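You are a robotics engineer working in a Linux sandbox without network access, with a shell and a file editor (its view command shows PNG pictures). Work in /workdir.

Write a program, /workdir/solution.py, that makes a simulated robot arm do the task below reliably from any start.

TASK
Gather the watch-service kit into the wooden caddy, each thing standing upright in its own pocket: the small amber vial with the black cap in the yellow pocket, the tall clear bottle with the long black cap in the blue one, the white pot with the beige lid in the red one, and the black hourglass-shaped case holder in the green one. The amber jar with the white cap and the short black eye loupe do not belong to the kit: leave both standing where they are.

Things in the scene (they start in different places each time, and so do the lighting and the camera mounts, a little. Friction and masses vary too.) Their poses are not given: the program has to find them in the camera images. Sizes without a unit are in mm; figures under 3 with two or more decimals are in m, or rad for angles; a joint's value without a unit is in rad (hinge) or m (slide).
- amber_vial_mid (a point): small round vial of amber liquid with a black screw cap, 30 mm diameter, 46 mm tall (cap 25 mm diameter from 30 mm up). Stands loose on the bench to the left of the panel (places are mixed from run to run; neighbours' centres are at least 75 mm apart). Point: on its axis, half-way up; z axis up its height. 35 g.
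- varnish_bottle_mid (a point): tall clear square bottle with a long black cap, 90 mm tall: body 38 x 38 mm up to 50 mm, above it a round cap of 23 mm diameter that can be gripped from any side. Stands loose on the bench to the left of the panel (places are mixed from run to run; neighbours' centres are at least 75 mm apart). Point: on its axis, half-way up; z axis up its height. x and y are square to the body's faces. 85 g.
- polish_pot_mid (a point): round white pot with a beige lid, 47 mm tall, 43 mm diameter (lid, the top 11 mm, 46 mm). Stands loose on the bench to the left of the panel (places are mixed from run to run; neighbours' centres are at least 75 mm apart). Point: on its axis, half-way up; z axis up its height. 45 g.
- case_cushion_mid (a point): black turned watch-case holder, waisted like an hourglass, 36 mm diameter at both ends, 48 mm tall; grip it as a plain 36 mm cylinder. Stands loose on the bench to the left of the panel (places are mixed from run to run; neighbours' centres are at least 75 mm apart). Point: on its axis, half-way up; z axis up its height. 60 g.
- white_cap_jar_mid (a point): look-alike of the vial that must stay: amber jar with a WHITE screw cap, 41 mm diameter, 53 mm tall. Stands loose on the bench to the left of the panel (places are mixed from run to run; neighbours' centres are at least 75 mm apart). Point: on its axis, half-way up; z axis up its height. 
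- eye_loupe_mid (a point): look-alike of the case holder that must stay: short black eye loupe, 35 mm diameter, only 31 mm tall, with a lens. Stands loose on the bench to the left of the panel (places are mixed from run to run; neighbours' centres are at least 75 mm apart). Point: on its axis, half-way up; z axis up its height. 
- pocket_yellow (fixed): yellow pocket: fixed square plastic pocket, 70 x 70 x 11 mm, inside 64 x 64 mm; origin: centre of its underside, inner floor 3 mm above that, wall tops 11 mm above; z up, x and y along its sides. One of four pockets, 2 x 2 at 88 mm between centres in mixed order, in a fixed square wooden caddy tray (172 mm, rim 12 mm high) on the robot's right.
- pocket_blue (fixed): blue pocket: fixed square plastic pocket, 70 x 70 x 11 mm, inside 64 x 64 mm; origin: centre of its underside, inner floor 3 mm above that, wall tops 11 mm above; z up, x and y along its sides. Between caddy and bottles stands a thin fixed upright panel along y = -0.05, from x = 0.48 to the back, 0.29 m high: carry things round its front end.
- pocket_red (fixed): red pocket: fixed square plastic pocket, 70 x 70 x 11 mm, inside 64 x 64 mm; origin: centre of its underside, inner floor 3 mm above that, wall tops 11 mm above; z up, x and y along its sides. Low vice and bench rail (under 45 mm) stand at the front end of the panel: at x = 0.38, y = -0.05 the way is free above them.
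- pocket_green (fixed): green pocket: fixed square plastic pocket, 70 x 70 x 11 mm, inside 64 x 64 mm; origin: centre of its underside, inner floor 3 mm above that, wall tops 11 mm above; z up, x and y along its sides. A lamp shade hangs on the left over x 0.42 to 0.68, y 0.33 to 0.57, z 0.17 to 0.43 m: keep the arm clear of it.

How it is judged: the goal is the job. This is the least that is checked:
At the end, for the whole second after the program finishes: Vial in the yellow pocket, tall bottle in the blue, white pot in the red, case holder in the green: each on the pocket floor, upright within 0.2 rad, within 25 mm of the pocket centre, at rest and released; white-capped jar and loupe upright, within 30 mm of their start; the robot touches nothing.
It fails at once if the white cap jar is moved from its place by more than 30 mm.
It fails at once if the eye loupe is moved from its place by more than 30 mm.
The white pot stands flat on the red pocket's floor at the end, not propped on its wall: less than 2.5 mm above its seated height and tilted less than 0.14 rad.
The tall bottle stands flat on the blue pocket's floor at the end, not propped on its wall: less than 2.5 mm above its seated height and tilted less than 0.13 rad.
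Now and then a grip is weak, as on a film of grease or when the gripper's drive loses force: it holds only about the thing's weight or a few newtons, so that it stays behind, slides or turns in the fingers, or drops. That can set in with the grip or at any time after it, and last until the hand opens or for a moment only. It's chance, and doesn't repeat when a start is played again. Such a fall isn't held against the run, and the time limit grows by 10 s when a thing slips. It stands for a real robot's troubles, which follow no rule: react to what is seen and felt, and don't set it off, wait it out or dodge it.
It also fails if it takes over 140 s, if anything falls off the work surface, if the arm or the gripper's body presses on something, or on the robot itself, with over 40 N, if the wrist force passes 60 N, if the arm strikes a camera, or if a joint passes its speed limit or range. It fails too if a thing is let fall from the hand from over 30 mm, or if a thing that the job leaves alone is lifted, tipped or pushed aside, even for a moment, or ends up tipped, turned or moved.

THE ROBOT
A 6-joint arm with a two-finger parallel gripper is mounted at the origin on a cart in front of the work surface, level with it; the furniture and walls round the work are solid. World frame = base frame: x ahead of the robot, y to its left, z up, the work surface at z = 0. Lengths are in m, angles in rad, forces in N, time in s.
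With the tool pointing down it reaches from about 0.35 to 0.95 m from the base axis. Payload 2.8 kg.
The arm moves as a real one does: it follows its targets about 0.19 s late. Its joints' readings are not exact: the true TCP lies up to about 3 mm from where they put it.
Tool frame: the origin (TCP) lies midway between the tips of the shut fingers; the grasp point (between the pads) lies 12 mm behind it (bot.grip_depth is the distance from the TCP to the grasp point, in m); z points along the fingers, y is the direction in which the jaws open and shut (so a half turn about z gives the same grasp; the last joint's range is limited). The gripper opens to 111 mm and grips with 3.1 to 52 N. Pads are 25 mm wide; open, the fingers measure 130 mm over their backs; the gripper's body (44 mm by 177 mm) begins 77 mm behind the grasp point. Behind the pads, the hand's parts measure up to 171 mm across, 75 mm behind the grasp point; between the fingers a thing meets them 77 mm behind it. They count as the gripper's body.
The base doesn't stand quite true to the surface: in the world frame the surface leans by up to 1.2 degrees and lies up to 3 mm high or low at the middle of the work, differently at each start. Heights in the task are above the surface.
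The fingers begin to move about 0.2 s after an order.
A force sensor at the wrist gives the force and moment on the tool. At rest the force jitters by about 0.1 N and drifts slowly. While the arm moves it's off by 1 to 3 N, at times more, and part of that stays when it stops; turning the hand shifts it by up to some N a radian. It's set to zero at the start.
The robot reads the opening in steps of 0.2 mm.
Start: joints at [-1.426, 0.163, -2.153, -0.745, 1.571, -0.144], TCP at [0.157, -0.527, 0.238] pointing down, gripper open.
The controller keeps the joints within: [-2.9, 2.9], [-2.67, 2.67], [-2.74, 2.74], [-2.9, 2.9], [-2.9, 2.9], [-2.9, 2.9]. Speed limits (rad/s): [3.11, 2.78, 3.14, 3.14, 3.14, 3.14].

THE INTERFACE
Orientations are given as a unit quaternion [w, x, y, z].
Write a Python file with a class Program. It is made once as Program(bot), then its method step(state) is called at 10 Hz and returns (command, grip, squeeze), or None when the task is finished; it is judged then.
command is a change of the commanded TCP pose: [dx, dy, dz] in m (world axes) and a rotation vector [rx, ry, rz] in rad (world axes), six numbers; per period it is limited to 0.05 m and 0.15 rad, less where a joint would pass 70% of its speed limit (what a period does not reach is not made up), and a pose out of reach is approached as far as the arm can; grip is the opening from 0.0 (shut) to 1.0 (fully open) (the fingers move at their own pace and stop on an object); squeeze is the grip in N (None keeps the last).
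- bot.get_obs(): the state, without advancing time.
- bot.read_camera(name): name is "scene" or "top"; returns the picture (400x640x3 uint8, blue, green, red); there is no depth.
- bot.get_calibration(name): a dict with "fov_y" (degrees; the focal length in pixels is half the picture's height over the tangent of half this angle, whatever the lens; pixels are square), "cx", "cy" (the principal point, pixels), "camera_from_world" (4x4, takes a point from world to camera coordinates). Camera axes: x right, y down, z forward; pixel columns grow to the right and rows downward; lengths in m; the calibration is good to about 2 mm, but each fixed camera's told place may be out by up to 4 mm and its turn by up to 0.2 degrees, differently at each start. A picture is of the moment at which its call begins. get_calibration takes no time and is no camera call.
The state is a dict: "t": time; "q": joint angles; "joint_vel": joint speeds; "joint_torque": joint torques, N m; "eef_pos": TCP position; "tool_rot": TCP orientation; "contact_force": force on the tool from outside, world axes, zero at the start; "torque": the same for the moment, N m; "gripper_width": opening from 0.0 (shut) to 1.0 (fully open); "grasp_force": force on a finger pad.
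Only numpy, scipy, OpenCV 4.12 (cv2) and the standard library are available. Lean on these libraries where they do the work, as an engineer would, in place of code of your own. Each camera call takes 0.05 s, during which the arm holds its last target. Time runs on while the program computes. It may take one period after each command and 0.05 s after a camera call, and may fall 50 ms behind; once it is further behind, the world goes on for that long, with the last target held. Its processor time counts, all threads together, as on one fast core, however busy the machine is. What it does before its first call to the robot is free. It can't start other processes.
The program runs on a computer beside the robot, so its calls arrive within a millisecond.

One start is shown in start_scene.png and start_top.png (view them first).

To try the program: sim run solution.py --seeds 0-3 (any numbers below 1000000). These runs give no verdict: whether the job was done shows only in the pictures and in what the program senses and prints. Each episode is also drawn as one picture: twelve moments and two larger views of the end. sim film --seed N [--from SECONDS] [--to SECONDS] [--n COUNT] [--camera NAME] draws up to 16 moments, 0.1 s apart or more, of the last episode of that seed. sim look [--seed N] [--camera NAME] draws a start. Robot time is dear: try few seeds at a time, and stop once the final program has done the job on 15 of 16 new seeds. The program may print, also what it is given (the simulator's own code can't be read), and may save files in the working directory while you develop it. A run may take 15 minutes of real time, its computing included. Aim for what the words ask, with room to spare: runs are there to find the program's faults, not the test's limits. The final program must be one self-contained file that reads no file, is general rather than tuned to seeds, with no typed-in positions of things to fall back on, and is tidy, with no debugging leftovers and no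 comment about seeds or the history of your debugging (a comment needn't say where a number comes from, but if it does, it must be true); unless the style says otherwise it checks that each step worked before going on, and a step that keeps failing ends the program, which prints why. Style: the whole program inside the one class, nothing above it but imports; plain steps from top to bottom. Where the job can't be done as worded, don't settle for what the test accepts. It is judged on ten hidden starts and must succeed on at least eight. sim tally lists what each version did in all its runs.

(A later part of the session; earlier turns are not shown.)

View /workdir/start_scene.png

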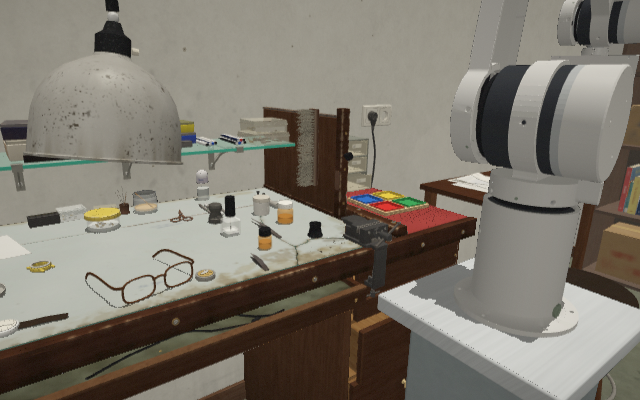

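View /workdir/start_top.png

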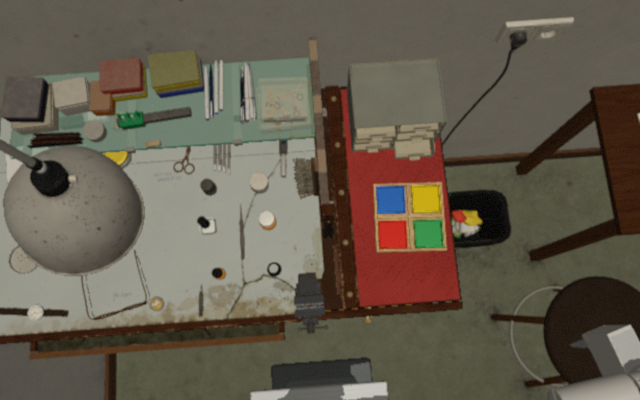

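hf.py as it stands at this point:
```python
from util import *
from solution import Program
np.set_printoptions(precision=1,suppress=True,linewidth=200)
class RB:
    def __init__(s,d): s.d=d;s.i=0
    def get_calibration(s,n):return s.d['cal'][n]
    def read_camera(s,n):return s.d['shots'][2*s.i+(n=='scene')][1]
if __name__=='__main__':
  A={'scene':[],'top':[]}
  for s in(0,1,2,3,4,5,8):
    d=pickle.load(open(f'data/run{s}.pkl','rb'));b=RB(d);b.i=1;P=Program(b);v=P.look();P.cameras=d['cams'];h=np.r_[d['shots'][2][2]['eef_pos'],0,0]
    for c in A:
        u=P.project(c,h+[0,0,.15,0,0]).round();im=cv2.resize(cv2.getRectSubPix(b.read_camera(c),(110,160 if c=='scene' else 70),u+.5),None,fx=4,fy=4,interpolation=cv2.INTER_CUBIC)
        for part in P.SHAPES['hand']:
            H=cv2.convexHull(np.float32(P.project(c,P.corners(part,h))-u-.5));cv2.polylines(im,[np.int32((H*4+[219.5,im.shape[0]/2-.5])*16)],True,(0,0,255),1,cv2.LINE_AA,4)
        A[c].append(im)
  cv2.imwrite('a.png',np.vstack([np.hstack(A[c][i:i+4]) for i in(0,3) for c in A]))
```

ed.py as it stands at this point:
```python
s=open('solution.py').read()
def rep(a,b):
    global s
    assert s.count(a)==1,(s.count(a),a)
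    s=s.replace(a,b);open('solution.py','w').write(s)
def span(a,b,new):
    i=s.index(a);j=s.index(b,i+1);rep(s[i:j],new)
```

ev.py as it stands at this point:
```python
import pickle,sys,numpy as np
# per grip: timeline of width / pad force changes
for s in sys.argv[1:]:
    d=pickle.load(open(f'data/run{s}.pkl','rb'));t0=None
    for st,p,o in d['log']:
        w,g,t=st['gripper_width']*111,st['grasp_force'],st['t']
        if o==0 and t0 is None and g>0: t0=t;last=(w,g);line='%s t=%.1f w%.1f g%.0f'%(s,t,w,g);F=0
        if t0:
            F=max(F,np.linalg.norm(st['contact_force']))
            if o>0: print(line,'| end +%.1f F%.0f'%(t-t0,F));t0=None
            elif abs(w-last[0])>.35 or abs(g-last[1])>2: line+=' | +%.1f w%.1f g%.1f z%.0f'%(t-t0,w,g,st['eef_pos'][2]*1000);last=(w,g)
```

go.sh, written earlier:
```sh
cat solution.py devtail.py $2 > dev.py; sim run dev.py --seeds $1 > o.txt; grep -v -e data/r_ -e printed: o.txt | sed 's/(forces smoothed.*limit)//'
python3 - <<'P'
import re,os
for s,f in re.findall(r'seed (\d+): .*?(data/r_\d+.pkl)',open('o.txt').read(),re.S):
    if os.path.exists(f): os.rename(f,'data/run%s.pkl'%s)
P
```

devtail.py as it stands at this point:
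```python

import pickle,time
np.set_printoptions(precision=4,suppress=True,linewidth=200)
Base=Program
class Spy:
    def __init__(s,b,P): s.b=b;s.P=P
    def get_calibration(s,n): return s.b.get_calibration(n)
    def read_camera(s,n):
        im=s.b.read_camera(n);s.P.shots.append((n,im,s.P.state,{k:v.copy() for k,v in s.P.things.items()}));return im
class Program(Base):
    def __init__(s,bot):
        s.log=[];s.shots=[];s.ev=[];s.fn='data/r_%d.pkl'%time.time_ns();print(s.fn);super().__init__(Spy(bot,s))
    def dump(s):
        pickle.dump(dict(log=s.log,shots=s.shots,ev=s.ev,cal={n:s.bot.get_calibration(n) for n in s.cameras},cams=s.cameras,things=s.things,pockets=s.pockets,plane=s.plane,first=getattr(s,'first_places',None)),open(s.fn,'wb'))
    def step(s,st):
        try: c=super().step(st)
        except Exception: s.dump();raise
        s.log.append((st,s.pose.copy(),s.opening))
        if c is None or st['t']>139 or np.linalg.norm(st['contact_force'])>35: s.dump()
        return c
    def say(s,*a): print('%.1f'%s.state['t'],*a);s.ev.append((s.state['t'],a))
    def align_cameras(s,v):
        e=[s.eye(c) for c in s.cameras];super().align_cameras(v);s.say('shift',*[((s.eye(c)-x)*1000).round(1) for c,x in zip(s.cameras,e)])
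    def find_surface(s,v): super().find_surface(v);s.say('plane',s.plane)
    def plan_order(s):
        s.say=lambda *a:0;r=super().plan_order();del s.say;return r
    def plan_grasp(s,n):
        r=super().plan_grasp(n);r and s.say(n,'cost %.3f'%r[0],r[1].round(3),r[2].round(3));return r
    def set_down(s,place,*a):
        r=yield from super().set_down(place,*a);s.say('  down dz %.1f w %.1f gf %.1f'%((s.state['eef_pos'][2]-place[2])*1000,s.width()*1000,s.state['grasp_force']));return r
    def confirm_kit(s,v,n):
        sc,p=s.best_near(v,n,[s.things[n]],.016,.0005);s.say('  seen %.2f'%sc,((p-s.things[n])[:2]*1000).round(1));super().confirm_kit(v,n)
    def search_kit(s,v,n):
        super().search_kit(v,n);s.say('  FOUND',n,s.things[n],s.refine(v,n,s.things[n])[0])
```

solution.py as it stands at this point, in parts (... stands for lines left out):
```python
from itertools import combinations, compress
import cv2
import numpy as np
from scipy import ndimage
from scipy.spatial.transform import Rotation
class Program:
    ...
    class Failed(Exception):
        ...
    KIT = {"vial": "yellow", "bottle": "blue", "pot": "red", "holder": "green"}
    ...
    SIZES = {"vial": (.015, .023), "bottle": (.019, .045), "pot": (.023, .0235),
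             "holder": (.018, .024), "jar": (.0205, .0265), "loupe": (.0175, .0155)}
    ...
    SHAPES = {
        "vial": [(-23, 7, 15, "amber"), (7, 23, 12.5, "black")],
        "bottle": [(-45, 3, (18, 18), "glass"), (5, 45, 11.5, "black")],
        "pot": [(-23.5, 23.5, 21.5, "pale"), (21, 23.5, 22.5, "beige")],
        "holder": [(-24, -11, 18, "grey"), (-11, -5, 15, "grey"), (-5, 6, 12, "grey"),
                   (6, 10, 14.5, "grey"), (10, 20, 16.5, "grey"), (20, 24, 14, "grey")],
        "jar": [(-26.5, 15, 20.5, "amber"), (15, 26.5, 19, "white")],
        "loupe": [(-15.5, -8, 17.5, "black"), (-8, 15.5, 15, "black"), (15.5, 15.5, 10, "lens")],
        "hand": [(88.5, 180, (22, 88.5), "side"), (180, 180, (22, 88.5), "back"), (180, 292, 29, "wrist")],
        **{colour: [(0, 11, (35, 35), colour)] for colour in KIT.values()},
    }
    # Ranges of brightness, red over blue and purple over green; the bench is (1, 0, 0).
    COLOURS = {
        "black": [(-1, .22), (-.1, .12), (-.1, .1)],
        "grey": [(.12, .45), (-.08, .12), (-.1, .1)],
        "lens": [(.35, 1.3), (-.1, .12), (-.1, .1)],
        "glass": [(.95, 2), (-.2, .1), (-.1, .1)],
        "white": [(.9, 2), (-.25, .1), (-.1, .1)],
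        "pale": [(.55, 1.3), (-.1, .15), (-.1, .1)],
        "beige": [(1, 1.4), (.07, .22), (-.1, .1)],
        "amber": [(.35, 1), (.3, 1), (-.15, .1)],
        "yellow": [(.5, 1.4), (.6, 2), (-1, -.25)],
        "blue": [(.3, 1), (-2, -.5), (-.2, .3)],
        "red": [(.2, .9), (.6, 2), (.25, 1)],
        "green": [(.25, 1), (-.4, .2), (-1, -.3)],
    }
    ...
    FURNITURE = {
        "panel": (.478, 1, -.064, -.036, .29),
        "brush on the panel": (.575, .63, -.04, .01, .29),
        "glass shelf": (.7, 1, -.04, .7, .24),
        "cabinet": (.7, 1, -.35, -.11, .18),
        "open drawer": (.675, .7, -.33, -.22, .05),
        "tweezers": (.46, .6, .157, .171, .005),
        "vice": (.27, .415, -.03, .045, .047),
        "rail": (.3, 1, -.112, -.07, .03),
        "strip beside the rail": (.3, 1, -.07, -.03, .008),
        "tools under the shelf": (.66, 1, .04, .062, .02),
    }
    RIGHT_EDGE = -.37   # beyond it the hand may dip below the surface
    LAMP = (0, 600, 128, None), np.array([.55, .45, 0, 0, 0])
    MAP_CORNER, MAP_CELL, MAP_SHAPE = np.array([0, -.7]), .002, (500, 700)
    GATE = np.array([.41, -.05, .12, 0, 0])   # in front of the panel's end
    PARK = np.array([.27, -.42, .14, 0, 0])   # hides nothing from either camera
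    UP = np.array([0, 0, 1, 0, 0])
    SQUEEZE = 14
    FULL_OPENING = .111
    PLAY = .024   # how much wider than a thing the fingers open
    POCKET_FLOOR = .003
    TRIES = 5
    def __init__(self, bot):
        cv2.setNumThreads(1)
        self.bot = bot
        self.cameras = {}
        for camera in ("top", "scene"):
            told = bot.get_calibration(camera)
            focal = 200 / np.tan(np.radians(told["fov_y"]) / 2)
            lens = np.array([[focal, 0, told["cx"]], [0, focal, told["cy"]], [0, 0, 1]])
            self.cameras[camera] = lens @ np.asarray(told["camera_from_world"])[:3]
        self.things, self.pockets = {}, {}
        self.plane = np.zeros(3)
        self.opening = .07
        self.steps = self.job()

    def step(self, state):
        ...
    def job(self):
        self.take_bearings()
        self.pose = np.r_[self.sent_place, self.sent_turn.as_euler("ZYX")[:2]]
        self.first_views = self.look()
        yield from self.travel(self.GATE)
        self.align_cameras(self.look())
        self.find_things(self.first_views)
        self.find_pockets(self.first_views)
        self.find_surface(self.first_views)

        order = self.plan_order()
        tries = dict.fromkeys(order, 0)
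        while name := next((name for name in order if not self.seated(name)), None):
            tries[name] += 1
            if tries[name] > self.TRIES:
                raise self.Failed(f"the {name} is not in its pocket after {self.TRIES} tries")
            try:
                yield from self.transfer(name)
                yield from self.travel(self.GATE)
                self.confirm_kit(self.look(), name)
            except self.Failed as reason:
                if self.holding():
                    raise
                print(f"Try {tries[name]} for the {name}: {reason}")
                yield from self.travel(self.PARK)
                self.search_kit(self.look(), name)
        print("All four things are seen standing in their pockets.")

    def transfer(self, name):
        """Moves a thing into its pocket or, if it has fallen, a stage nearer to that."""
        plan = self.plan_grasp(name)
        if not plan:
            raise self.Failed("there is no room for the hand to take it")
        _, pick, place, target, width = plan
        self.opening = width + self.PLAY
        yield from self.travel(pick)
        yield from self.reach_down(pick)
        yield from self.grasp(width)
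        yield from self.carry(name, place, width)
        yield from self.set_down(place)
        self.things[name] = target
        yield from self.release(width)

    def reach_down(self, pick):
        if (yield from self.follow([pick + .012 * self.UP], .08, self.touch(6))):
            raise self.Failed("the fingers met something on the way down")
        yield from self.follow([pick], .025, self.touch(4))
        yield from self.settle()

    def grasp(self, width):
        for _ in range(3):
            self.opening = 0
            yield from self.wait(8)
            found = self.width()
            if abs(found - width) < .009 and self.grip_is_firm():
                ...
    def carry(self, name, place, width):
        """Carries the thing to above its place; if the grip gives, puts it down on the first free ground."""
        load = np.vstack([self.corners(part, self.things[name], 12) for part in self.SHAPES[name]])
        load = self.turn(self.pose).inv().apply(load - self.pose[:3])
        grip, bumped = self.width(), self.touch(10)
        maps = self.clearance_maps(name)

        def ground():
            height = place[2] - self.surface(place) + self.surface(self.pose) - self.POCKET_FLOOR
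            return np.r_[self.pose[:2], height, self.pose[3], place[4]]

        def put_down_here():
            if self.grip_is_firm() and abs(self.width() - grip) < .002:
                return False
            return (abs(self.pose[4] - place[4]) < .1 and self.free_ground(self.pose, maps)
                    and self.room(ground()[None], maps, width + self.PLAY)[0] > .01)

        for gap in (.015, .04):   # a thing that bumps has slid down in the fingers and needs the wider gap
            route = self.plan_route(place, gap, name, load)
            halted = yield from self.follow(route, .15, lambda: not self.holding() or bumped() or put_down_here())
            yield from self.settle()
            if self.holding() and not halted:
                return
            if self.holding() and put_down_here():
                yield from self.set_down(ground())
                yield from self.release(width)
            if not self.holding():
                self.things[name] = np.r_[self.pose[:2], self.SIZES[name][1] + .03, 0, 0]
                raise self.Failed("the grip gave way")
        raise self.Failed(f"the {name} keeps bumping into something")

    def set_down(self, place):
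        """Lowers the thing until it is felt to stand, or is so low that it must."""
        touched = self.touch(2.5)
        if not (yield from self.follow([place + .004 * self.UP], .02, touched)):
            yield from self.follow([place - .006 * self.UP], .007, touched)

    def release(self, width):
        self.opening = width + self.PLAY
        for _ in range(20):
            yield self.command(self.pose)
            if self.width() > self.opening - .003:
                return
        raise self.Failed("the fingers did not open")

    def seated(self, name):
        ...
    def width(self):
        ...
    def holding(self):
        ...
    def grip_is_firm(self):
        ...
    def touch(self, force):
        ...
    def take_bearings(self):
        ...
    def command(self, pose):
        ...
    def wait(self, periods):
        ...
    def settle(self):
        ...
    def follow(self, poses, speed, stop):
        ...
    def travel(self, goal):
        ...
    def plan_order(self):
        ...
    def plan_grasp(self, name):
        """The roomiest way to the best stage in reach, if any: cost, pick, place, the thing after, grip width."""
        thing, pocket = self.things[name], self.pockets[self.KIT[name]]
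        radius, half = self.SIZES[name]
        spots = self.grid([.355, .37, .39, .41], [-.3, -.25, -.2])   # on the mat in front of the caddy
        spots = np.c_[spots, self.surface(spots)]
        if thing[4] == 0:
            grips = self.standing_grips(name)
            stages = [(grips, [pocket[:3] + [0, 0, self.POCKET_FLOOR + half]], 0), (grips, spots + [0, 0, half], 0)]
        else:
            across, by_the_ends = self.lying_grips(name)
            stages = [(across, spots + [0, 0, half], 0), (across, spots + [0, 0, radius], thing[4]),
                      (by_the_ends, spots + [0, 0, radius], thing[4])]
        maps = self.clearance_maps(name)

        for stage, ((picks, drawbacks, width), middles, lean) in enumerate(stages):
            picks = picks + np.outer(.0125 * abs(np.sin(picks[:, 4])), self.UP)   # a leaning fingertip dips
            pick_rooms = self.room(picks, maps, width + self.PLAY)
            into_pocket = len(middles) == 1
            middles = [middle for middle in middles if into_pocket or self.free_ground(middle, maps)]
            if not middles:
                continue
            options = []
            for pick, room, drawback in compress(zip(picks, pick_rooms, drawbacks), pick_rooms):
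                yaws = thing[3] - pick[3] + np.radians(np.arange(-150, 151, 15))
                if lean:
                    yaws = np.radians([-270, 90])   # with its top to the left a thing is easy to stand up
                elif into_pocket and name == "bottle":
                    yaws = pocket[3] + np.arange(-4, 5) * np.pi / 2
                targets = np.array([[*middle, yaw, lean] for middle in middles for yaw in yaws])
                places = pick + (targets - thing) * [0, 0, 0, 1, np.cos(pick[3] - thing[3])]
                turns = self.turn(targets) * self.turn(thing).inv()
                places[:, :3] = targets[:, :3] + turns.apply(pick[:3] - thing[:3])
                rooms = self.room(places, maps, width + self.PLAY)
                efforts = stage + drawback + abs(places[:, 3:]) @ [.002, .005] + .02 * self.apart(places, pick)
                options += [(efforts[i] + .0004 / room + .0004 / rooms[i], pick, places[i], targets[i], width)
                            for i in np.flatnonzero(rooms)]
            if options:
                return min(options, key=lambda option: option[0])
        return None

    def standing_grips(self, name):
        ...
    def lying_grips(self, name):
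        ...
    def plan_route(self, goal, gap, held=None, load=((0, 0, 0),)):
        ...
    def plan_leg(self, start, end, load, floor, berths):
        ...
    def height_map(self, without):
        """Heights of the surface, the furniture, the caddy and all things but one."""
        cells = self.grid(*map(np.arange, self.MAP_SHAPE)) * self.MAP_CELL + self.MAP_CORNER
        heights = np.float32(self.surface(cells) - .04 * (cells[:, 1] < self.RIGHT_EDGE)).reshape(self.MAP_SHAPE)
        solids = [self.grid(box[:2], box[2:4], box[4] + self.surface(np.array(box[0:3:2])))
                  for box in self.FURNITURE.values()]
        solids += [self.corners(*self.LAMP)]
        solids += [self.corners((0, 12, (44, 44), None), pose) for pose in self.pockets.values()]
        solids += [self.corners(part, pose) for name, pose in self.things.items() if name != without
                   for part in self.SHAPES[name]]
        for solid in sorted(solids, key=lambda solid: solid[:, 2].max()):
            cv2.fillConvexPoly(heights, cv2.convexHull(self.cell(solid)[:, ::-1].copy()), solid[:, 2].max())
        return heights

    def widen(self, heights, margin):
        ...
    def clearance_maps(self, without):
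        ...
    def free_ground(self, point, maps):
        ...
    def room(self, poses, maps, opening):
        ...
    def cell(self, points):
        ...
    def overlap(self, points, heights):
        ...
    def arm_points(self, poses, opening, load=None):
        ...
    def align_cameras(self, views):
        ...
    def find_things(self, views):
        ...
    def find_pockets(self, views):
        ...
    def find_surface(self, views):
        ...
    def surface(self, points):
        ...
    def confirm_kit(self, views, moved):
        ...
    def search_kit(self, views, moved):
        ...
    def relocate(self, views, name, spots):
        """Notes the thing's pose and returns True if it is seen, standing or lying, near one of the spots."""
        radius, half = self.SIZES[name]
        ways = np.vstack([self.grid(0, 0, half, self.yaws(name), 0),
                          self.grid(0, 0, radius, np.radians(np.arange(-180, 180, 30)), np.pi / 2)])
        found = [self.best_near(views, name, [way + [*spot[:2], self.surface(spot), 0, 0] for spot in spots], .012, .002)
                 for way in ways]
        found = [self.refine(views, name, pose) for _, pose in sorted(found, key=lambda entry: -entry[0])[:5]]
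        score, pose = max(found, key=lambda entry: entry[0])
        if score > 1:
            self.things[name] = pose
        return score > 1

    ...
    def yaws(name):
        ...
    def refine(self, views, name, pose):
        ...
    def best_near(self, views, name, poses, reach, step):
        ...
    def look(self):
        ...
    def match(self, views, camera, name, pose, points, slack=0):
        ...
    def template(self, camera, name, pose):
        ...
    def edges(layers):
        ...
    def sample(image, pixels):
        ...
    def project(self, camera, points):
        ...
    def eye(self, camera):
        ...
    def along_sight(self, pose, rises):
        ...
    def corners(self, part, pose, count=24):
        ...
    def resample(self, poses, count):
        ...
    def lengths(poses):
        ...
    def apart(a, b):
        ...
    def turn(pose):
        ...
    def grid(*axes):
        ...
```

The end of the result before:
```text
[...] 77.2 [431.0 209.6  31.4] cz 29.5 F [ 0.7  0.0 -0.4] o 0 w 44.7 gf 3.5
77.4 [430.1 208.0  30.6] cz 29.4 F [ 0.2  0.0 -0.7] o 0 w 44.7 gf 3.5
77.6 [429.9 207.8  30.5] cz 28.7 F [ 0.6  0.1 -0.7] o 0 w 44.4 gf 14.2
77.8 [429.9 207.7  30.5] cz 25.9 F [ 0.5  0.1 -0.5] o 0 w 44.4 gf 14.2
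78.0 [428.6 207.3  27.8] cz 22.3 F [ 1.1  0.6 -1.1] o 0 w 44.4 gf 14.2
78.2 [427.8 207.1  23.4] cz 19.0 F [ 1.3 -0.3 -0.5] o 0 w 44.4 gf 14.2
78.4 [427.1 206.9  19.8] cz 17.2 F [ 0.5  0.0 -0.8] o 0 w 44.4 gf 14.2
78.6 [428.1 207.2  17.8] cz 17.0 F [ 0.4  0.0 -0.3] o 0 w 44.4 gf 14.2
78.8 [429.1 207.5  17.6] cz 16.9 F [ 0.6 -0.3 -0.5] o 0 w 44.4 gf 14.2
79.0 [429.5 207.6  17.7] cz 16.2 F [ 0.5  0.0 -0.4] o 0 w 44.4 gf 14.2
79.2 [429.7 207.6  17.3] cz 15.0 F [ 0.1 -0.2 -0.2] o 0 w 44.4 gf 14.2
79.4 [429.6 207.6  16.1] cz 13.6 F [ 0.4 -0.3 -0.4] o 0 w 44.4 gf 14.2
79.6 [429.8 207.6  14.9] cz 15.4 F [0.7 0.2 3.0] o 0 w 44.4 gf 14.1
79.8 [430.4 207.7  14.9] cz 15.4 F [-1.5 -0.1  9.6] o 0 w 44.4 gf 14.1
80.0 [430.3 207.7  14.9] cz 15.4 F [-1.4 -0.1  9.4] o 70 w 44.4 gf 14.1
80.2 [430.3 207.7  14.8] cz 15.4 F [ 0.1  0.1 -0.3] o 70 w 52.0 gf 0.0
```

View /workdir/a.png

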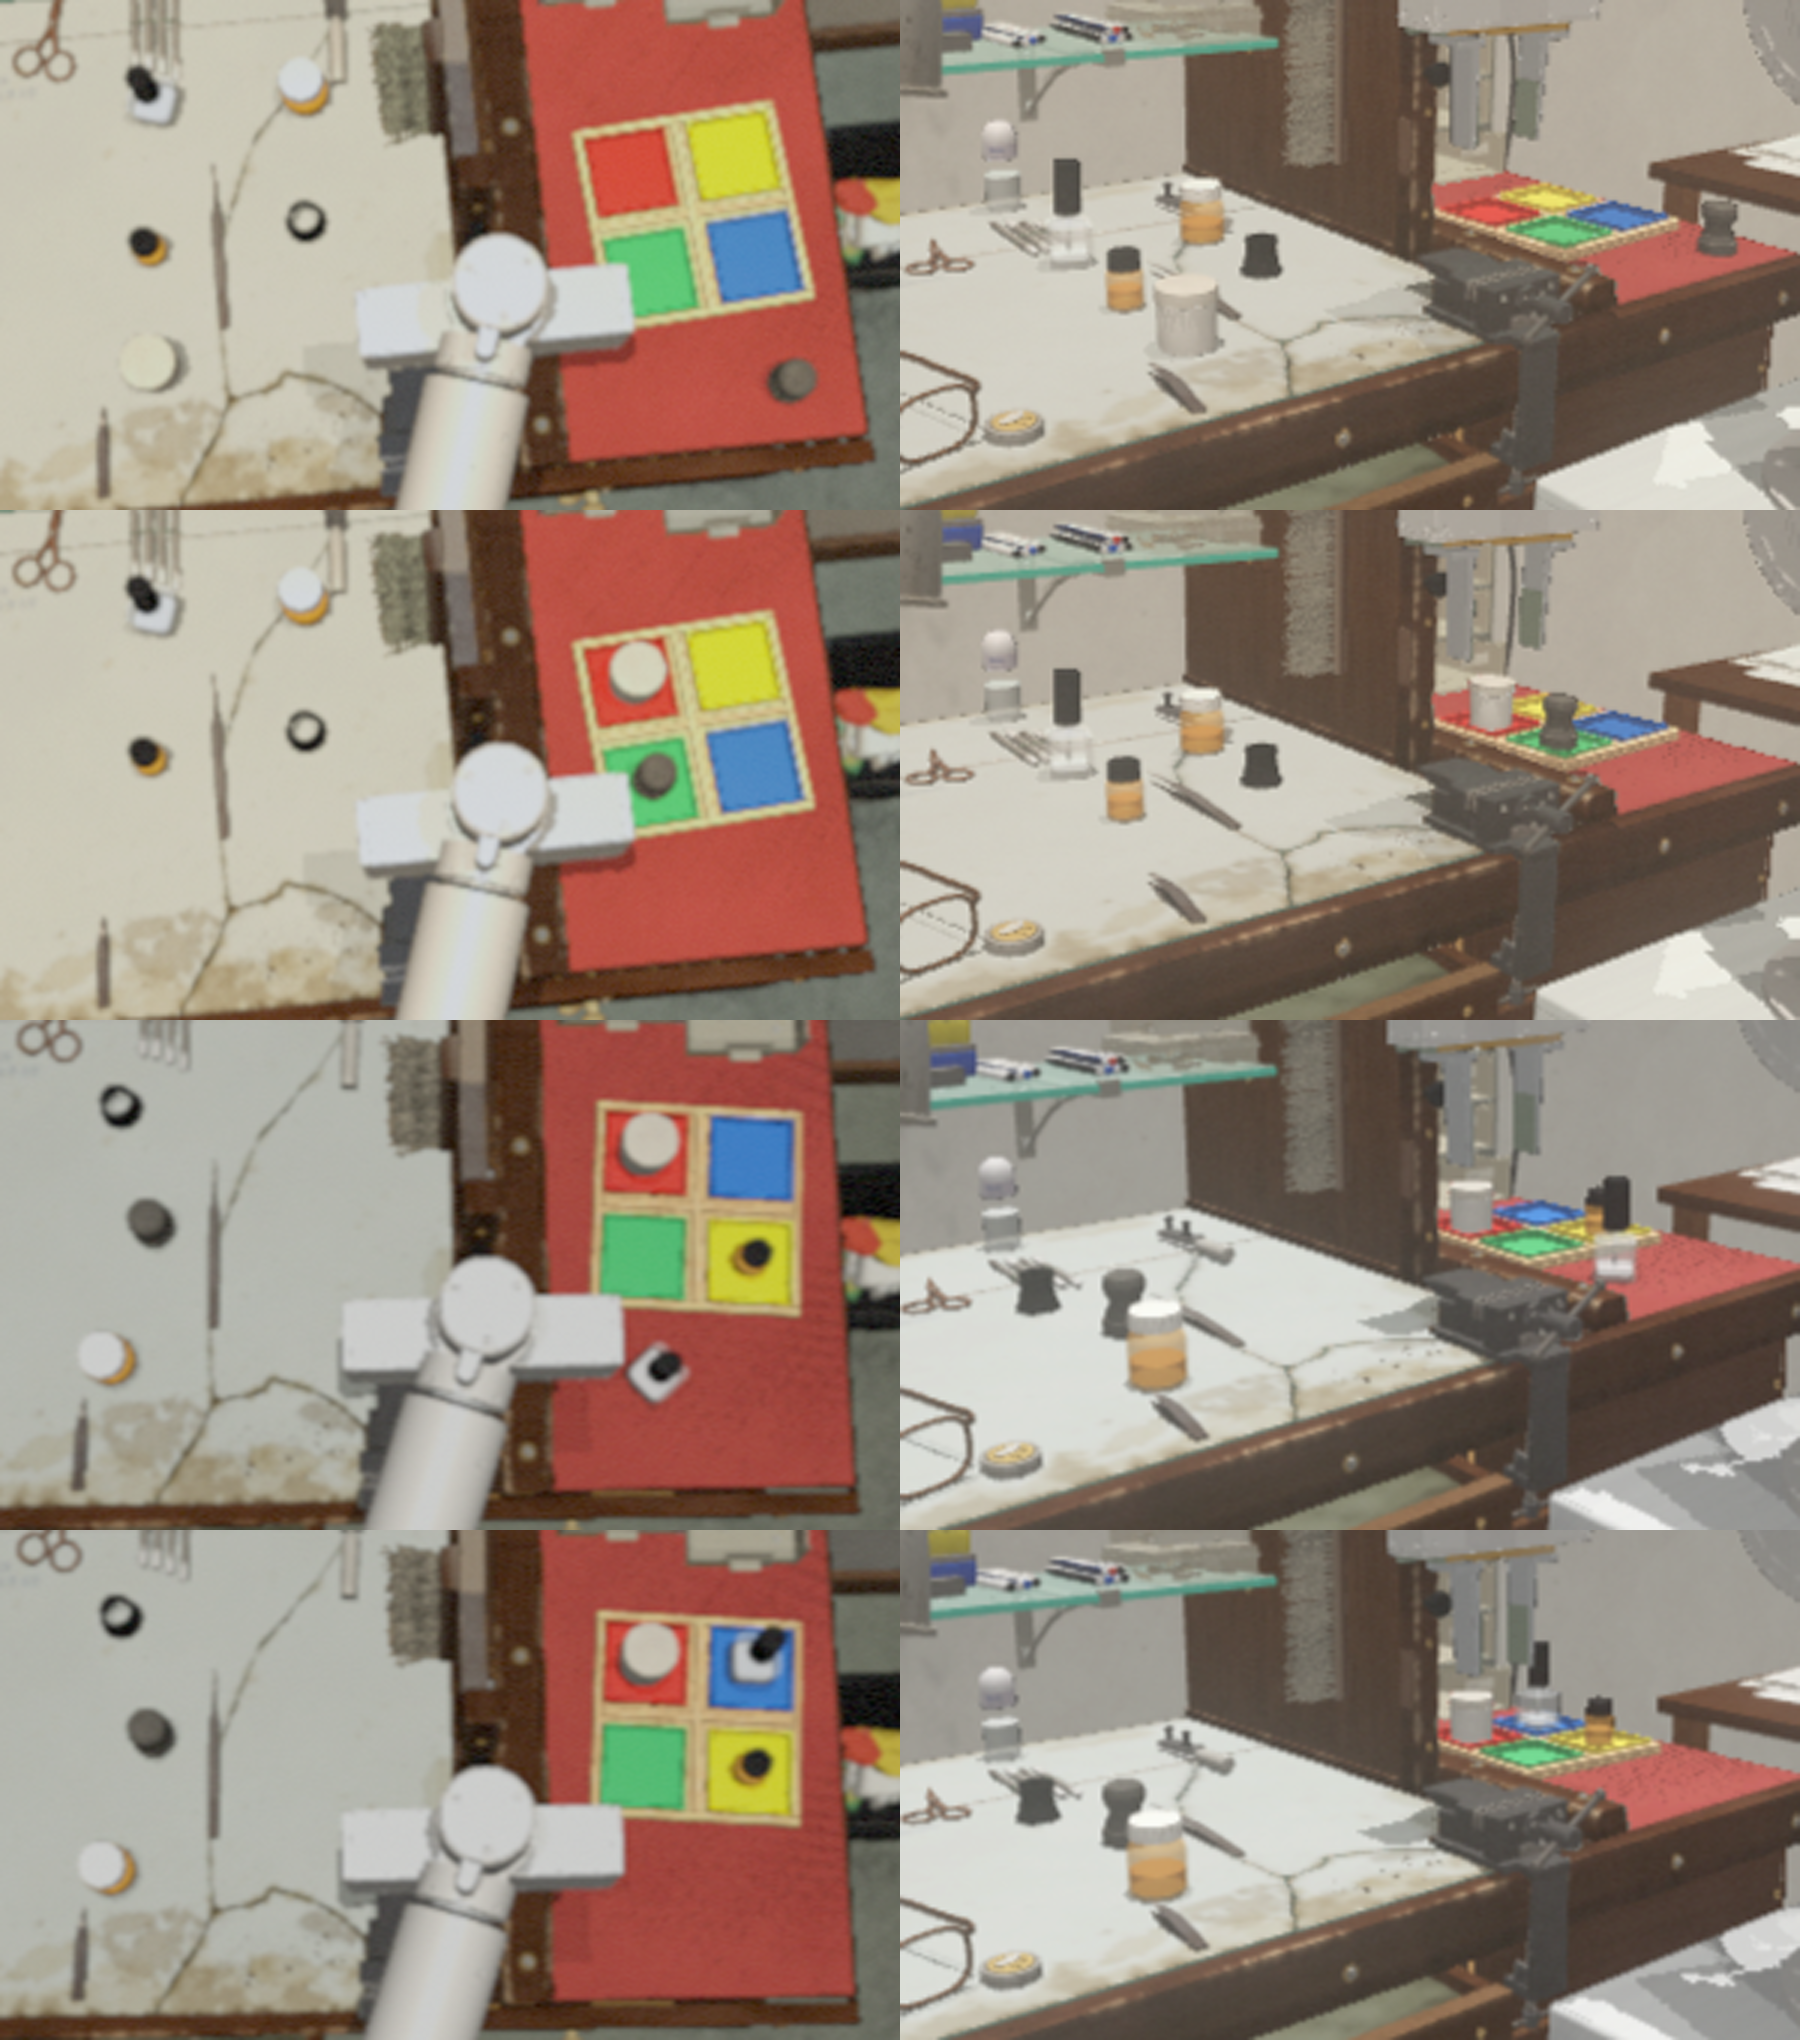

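```bash
cd /workdir; cat > z.py <<'E'
from hf import *
d=pickle.load(open('data/run8.pkl','rb'));b=RB(d);P=Program(b);P.cameras=d['cams'];P.plane=d['plane'];rows={'top':[],'scene':[]}
N=len(d['shots'])//2
for i in range(N-1):
    p=(d['first'] if i<2 else d['shots'][2*i+2][3])['holder'];b.i=i;v=P.look()
    q=p+[0,0,0,np.pi,0] if p[4] else p+[0,0,0,0,np.pi]
    print(i,p*1000,[round(float(P.refine(v,'holder',x)[0]),3) for x in(p,q)],[[round(float(P.match(v,c,'holder',x,x+P.grid(*[np.arange(-.008,.008,.001)]*3,0,0)).max()),3) for x in(p,q)] for c in rows])
    if i!=1:
      for c in rows: rows[c].append(cv2.resize(cv2.getRectSubPix(np.uint8(255*(b.read_camera(c)/255)**.7),(40,40),P.project(c,p).round()+.5),None,fx=8,fy=8,interpolation=cv2.INTER_CUBIC))
cv2.imwrite('a.png',np.vstack([np.hstack(r) for r in rows.values()]))
E
python3 z.py
```

View /workdir/a.png

```text
0 [431.5  88.3  20.3   0.    0. ] [1.826, 1.731] [[1.197, 1.161], [1.272, 1.143]]
1 [431.5  88.3  20.3   0.    0. ] [1.825, 1.725] [[1.196, 1.156], [1.274, 1.14]]
2 [ 370.  -200.    15.6 1570.8 1570.8] [0.155, 0.157] [[0.032, 0.029], [0.235, 0.202]]
3 [ 370.  -300.    21.9 1570.8    0. ] [0.156, 0.146] [[0.049, 0.035], [0.216, 0.243]]
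4 [ 471.  -195.9   23.9    0.     0. ] [0.261, 0.294] [[0.215, 0.246], [0.229, 0.213]]
5 [ 473.5 -198.4   20.9    0.     0. ] [1.746, 1.697] [[1.23, 1.208], [1.036, 0.978]]
6 [ 473.5 -197.9   20.9    0.     0. ] [1.763, 1.692] [[1.241, 1.205], [1.046, 0.975]]
```

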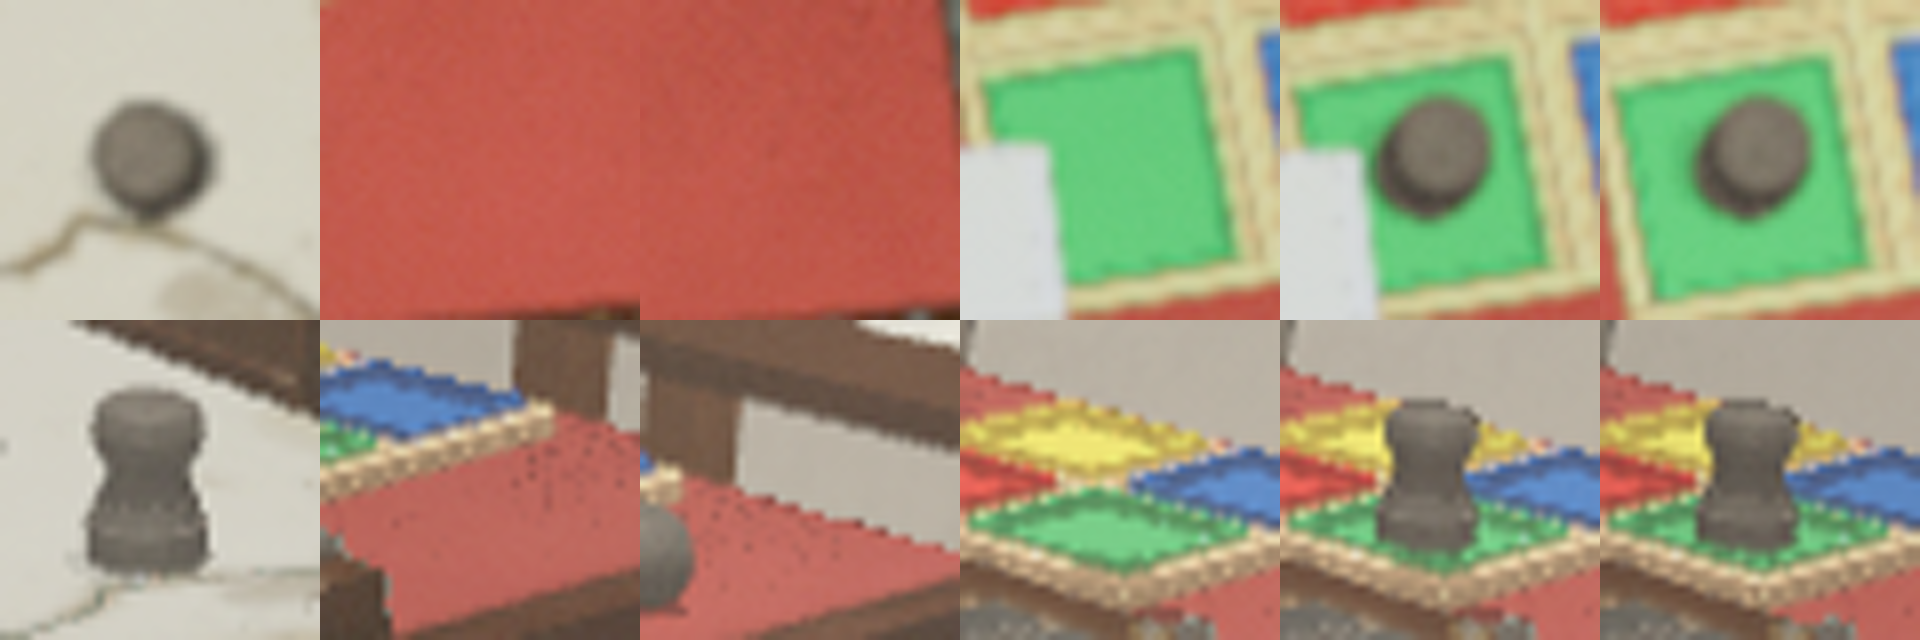

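```bash
cd /workdir; python3 - <<'E'
from ed import rep,span
rep('[(88.5, 180, (22, 88.5), "side"), (180, 180, (22, 88.5), "back"), (180, 292, 29, "wrist")]','[(91.5, 179, (22, 88.5), "side"), (179, 179, (22, 88.5), "back"), (179, 294, 29, "wrist")]')
rep('    RIGHT_EDGE = -.37   # beyond it the hand may dip below the surface\n','    STEPS_DOWN = {-.11: .005, -.37: .035}   # right of each y the level falls: to the mat, then off the table\n')
rep('self.surface(cells) - .04 * (cells[:, 1] < self.RIGHT_EDGE))','self.level(cells))')
rep('    def confirm_kit','''    def level(self, points):
        return self.surface(points) - sum(depth * (points[..., 1] < y) for y, depth in self.STEPS_DOWN.items())

    def ground(self, point):
        """The height at which a thing rests at the point."""
        if any(self.apart(point, pocket) < .048 for pocket in self.pockets.values()):
            return self.surface(point) + self.POCKET_FLOOR
        for x0, x1, y0, y1, top in self.FURNITURE.values():
            if top < .1 and x0 < point[0] < x1 and y0 < point[1] < y1:
                return self.surface(point) + top
        return self.level(point)

    def confirm_kit''')
rep('self.surface(spot), 0, 0] for','self.ground(spot), 0, 0] for')
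rep('''            self.things[name] = pose
        return score > 1''','''            rise = self.ground(pose) + (radius if pose[4] else half) - pose[2]
            self.things[name] = np.r_[self.along_sight(pose, rise)[0], pose[3:]]
        return score > 1''')
rep('spots = np.c_[spots, self.surface(spots)]','spots = np.c_[spots, self.level(spots)]')
rep('''        def ground():
            height = place[2] - self.surface(place) + self.surface(self.pose) - self.POCKET_FLOOR
            return np.r_[self.pose[:2], height, self.pose[3], place[4]]''','''        def below():
            return np.r_[self.pose[:2], place[2] - self.ground(place) + self.level(self.pose), self.pose[3], place[4]]''')
rep('ground()[None]','below()[None]');rep('set_down(ground())','set_down(below())')
span('        order = self.plan_order()','                yield from self.travel(self.GATE)\n                self.confirm','''        order = self.plan_order()
        tries = dict.fromkeys(order, 0)
        while waiting := self.still_to_do(order):
            name, plan = self.first_in_reach(waiting)
            tries[name] += 1
            if tries[name] > self.TRIES:
                raise self.Failed(f"the {name} is not safely in its pocket after {self.TRIES} tries")
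            try:
                yield from self.transfer(name, *plan[1:])
''')
span('    def transfer','        self.opening = width + self.PLAY\n        yield from self.travel(pick)','''    def still_to_do(self, order):
        """Things not in their pockets and then, while time allows, those that may be propped on a wall."""
        missing = [name for name in order if not self.seated(name)]
        return missing or [name for name in order if name in self.doubtful and self.state["t"] < 120]

    def first_in_reach(self, names):
        for name in names:
            if plan := self.plan_grasp(name):
                return name, plan
        raise self.Failed(f"there is no room for the hand to take the {' or the '.join(names)}")

    def transfer(self, name, pick, place, target, width):
        """Moves a thing into its pocket or, if it has fallen, a stage nearer to that."""
''')
rep('''        yield from self.carry(name, place, width)
        yield from self.set_down(place)
''','''        self.doubtful.add(name)
        yield from self.carry(name, place, width)
        yield from self.set_down(place)
        if self.holding() and self.grip_is_firm() and self.state["eef_pos"][2] < place[2] + .005:
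            self.doubtful.remove(name)
''')
rep('        self.plane = np.zeros(3)\n','        self.doubtful = set()   # things moved but not felt to reach the floor\n        self.plane = np.zeros(3)\n')
span('    def reach_down','    def grasp','''    def reach_down(self, pick):
        for above, speed in ((.012, .08), (0, .025)):
            if (yield from self.follow([pick + above * self.UP], speed, self.touch(6))):
                raise self.Failed("the fingers met something on the way down")
        yield from self.settle()

''')
span('    def set_down','    def release','''    def set_down(self, place):
        """Lowers the thing until it is felt to stand, is so low that it must, or leaves the fingers."""
        touched = self.touch(2.5)
        for above, speed in ((.004, .02), (-.006, .007)):
            if (yield from self.follow([place + above * self.UP], speed, lambda: touched() or not self.holding())):
                return

''')
rep('    TRIES = 5','    TRIES = 6')
E
sed -i 's/    def set_down(s,place,\*a):/&/' devtail.py; bash go.sh 100-103; python3 ev.py 100 101 102 103 | grep -E 'g[0-9]\.[1-9]|w3[12]'
```

```text
seed 100: ran (93.66 s, 7.26 s of it while the program computed)
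  peaks : {'wrist_N': 38.7, 'joint_speed': 0.45}
    4.0 shift [-1.   5.7 -0.4] [-1.4  2.1 -8.5]
    4.0 plane [-0.0055 -0.018  -0.003 ]
    4.0 vial cost 0.039 [0.431 0.092 0.013 0.698 0.   ] [ 0.618 -0.292  0.014  0.     0.   ]
    21.8   down dz -0.8 w 28.5 gf 14.0
    25.0   seen 1.53 [ 0.  -0.5]
    25.0 bottle cost 0.036 [ 0.542  0.083  0.052 -0.559  0.   ] [ 0.627 -0.205  0.054  0.021  0.   ]
    40.3   down dz -1.0 w 22.8 gf 13.9
    43.5   seen 1.19 [1.5 1. ]
    43.5 pot cost 0.039 [0.439 0.222 0.012 0.    0.   ] [ 0.53  -0.283  0.015  0.     0.   ]
    59.7   down dz -1.1 w 44.4 gf 14.0
    62.7   seen 1.63 [ 2.5 -1. ]
    62.7 holder cost 0.059 [ 0.643  0.087  0.016 -0.698 -0.6  ] [ 0.541 -0.195  0.022  1.047 -0.6  ]
    78.8   down dz 6.1 w 31.4 gf 14.0
    81.9   seen 1.60 [4.  5.5]
    81.9 holder cost 0.030 [ 0.545 -0.189  0.015  0.     0.   ] [ 0.541 -0.195  0.015 -0.785  0.   ]
    Try 2 for the holder: the grip gave way
    Stopped: the hand bumped into something
seed 101: ran (89.91 s, 5.71 s of it while the program computed)
  peaks : {'wrist_N': 11.49, 'joint_speed': 0.36}
    4.1 shift [-2.  -1.9 -0.5] [-5.  -4.7 -4.3]
    4.1 plane [-0.007  0.012 -0.012]
    4.1 pot cost 0.037 [0.438 0.224 0.006 0.    0.   ] [ 0.549 -0.207  0.016  0.     0.   ]
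    20.4   down dz -1.7 w 44.4 gf 14.0
    23.4   seen 1.61 [ 3.5 -2. ]
    23.4 holder cost 0.058 [ 0.65   0.095  0.016 -0.559 -0.45 ] [ 0.636 -0.205  0.022 -0.262 -0.45 ]
    42.0   down dz -1.9 w 32.5 gf 14.1
    45.7   seen 1.59 [ 1.5 -0.5]
    45.7 bottle cost 0.041 [0.536 0.224 0.048 0.838 0.   ] [ 0.55  -0.295  0.058 -0.393  0.   ]
    62.4   down dz -2.9 w 22.8 gf 13.9
    65.8   seen 1.17 [ 0.  -1.5]
    65.8 vial cost 0.043 [0.646 0.213 0.009 0.    0.   ] [ 0.638 -0.293  0.018  0.     0.   ]
    84.1   down dz -2.6 w 28.7 gf 14.0
    87.7   seen 1.30 [ 1.5 -1.5]
    All four things are seen standing in their pockets.
seed 102: ran (80.83 s, 6.63 s of it while the program computed)
  peaks : {'wrist_N': 11.66, 'joint_speed': 0.4}
    4.0 shift [-6.8 -3.4 -1.4] [-0.1  0.1 -0.8]
    4.0 plane [-0.0045 -0.009   0.012 ]
    4.0 pot cost 0.037 [0.437 0.081 0.014 0.559 0.   ] [ 0.451 -0.286  0.013  0.     0.   ]
    20.2   down dz -0.5 w 44.4 gf 15.1
    23.0   seen 1.76 [-1.   7.5]
    23.0 vial cost 0.035 [ 0.54   0.122  0.014 -0.14   0.   ] [ 0.543 -0.202  0.013  0.     0.   ]
    37.1   down dz -0.4 w 28.5 gf 14.0
    39.9   seen 1.50 [ 2. -1.]
    39.9 bottle cost 0.051 [ 0.636  0.103  0.059 -0.559 -0.45 ] [ 0.54  -0.29   0.058  0.001 -0.45 ]
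    56.2   down dz -1.5 w 22.6 gf 14.0
    59.4   seen 1.19 [ 1.5 -1. ]
    59.4 holder cost 0.040 [0.633 0.21  0.014 0.    0.   ] [ 0.455 -0.198  0.014 -1.047  0.   ]
    75.7   down dz -1.3 w 33.4 gf 14.4
    78.6   seen 1.71 [ 0.5 -1.5]
    All four things are seen standing in their pockets.
seed 103: ran (84.78 s, 6.78 s of it while the program computed)
  peaks : {'wrist_N': 10.07, 'joint_speed': 0.36}
    4.0 shift [-2.3 -9.6 -0.6] [ 0.9  3.2 -5.1]
    4.0 plane [-0.007  0.009 -0.003]
    4.0 holder cost 0.037 [0.443 0.093 0.009 0.419 0.   ] [ 0.476 -0.3    0.013  0.     0.   ]
    20.4   down dz -2.8 w 33.6 gf 14.3
    23.3   seen 1.68 [-0.5 -0.5]
    23.3 vial cost 0.037 [0.428 0.208 0.008 0.    0.   ] [ 0.556 -0.204  0.014  0.     0.   ]
    37.6   down dz -2.8 w 28.5 gf 14.0
    40.5   seen 1.53 [ 0.5 -0.5]
    40.5 bottle cost 0.048 [ 0.638  0.114  0.055 -0.419 -0.3  ] [ 0.469 -0.212  0.058 -0.589 -0.3  ]
    56.7   down dz -1.4 w 22.6 gf 14.0
    59.9   seen 1.28 [ 1. -2.]
    59.9 pot cost 0.040 [0.637 0.208 0.01  0.    0.   ] [ 0.563 -0.292  0.014 -0.524  0.   ]
    78.7   down dz -2.6 w 44.4 gf 14.0
    82.5   seen 1.44 [ 0.5 -0.5]
    All four things are seen standing in their pockets.
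seed 100 drawn, picture: /workdir/pics/film_42_100.png
seed 101 drawn, picture: /workdir/pics/film_42_101.png
seed 102 drawn, picture: /workdir/pics/film_42_102.png
seed 103 drawn, picture: /workdir/pics/film_42_103.png
4 run
100 t=49.5 w44.4 g14 | +0.2 w44.7 g1.6 z13 | end +0.3 F1
100 t=69.4 w33.2 g14 | +7.4 w31.4 g13.9 z47 | end +9.4 F10
101 t=30.3 w32.5 g14 | end +11.8 F7
```

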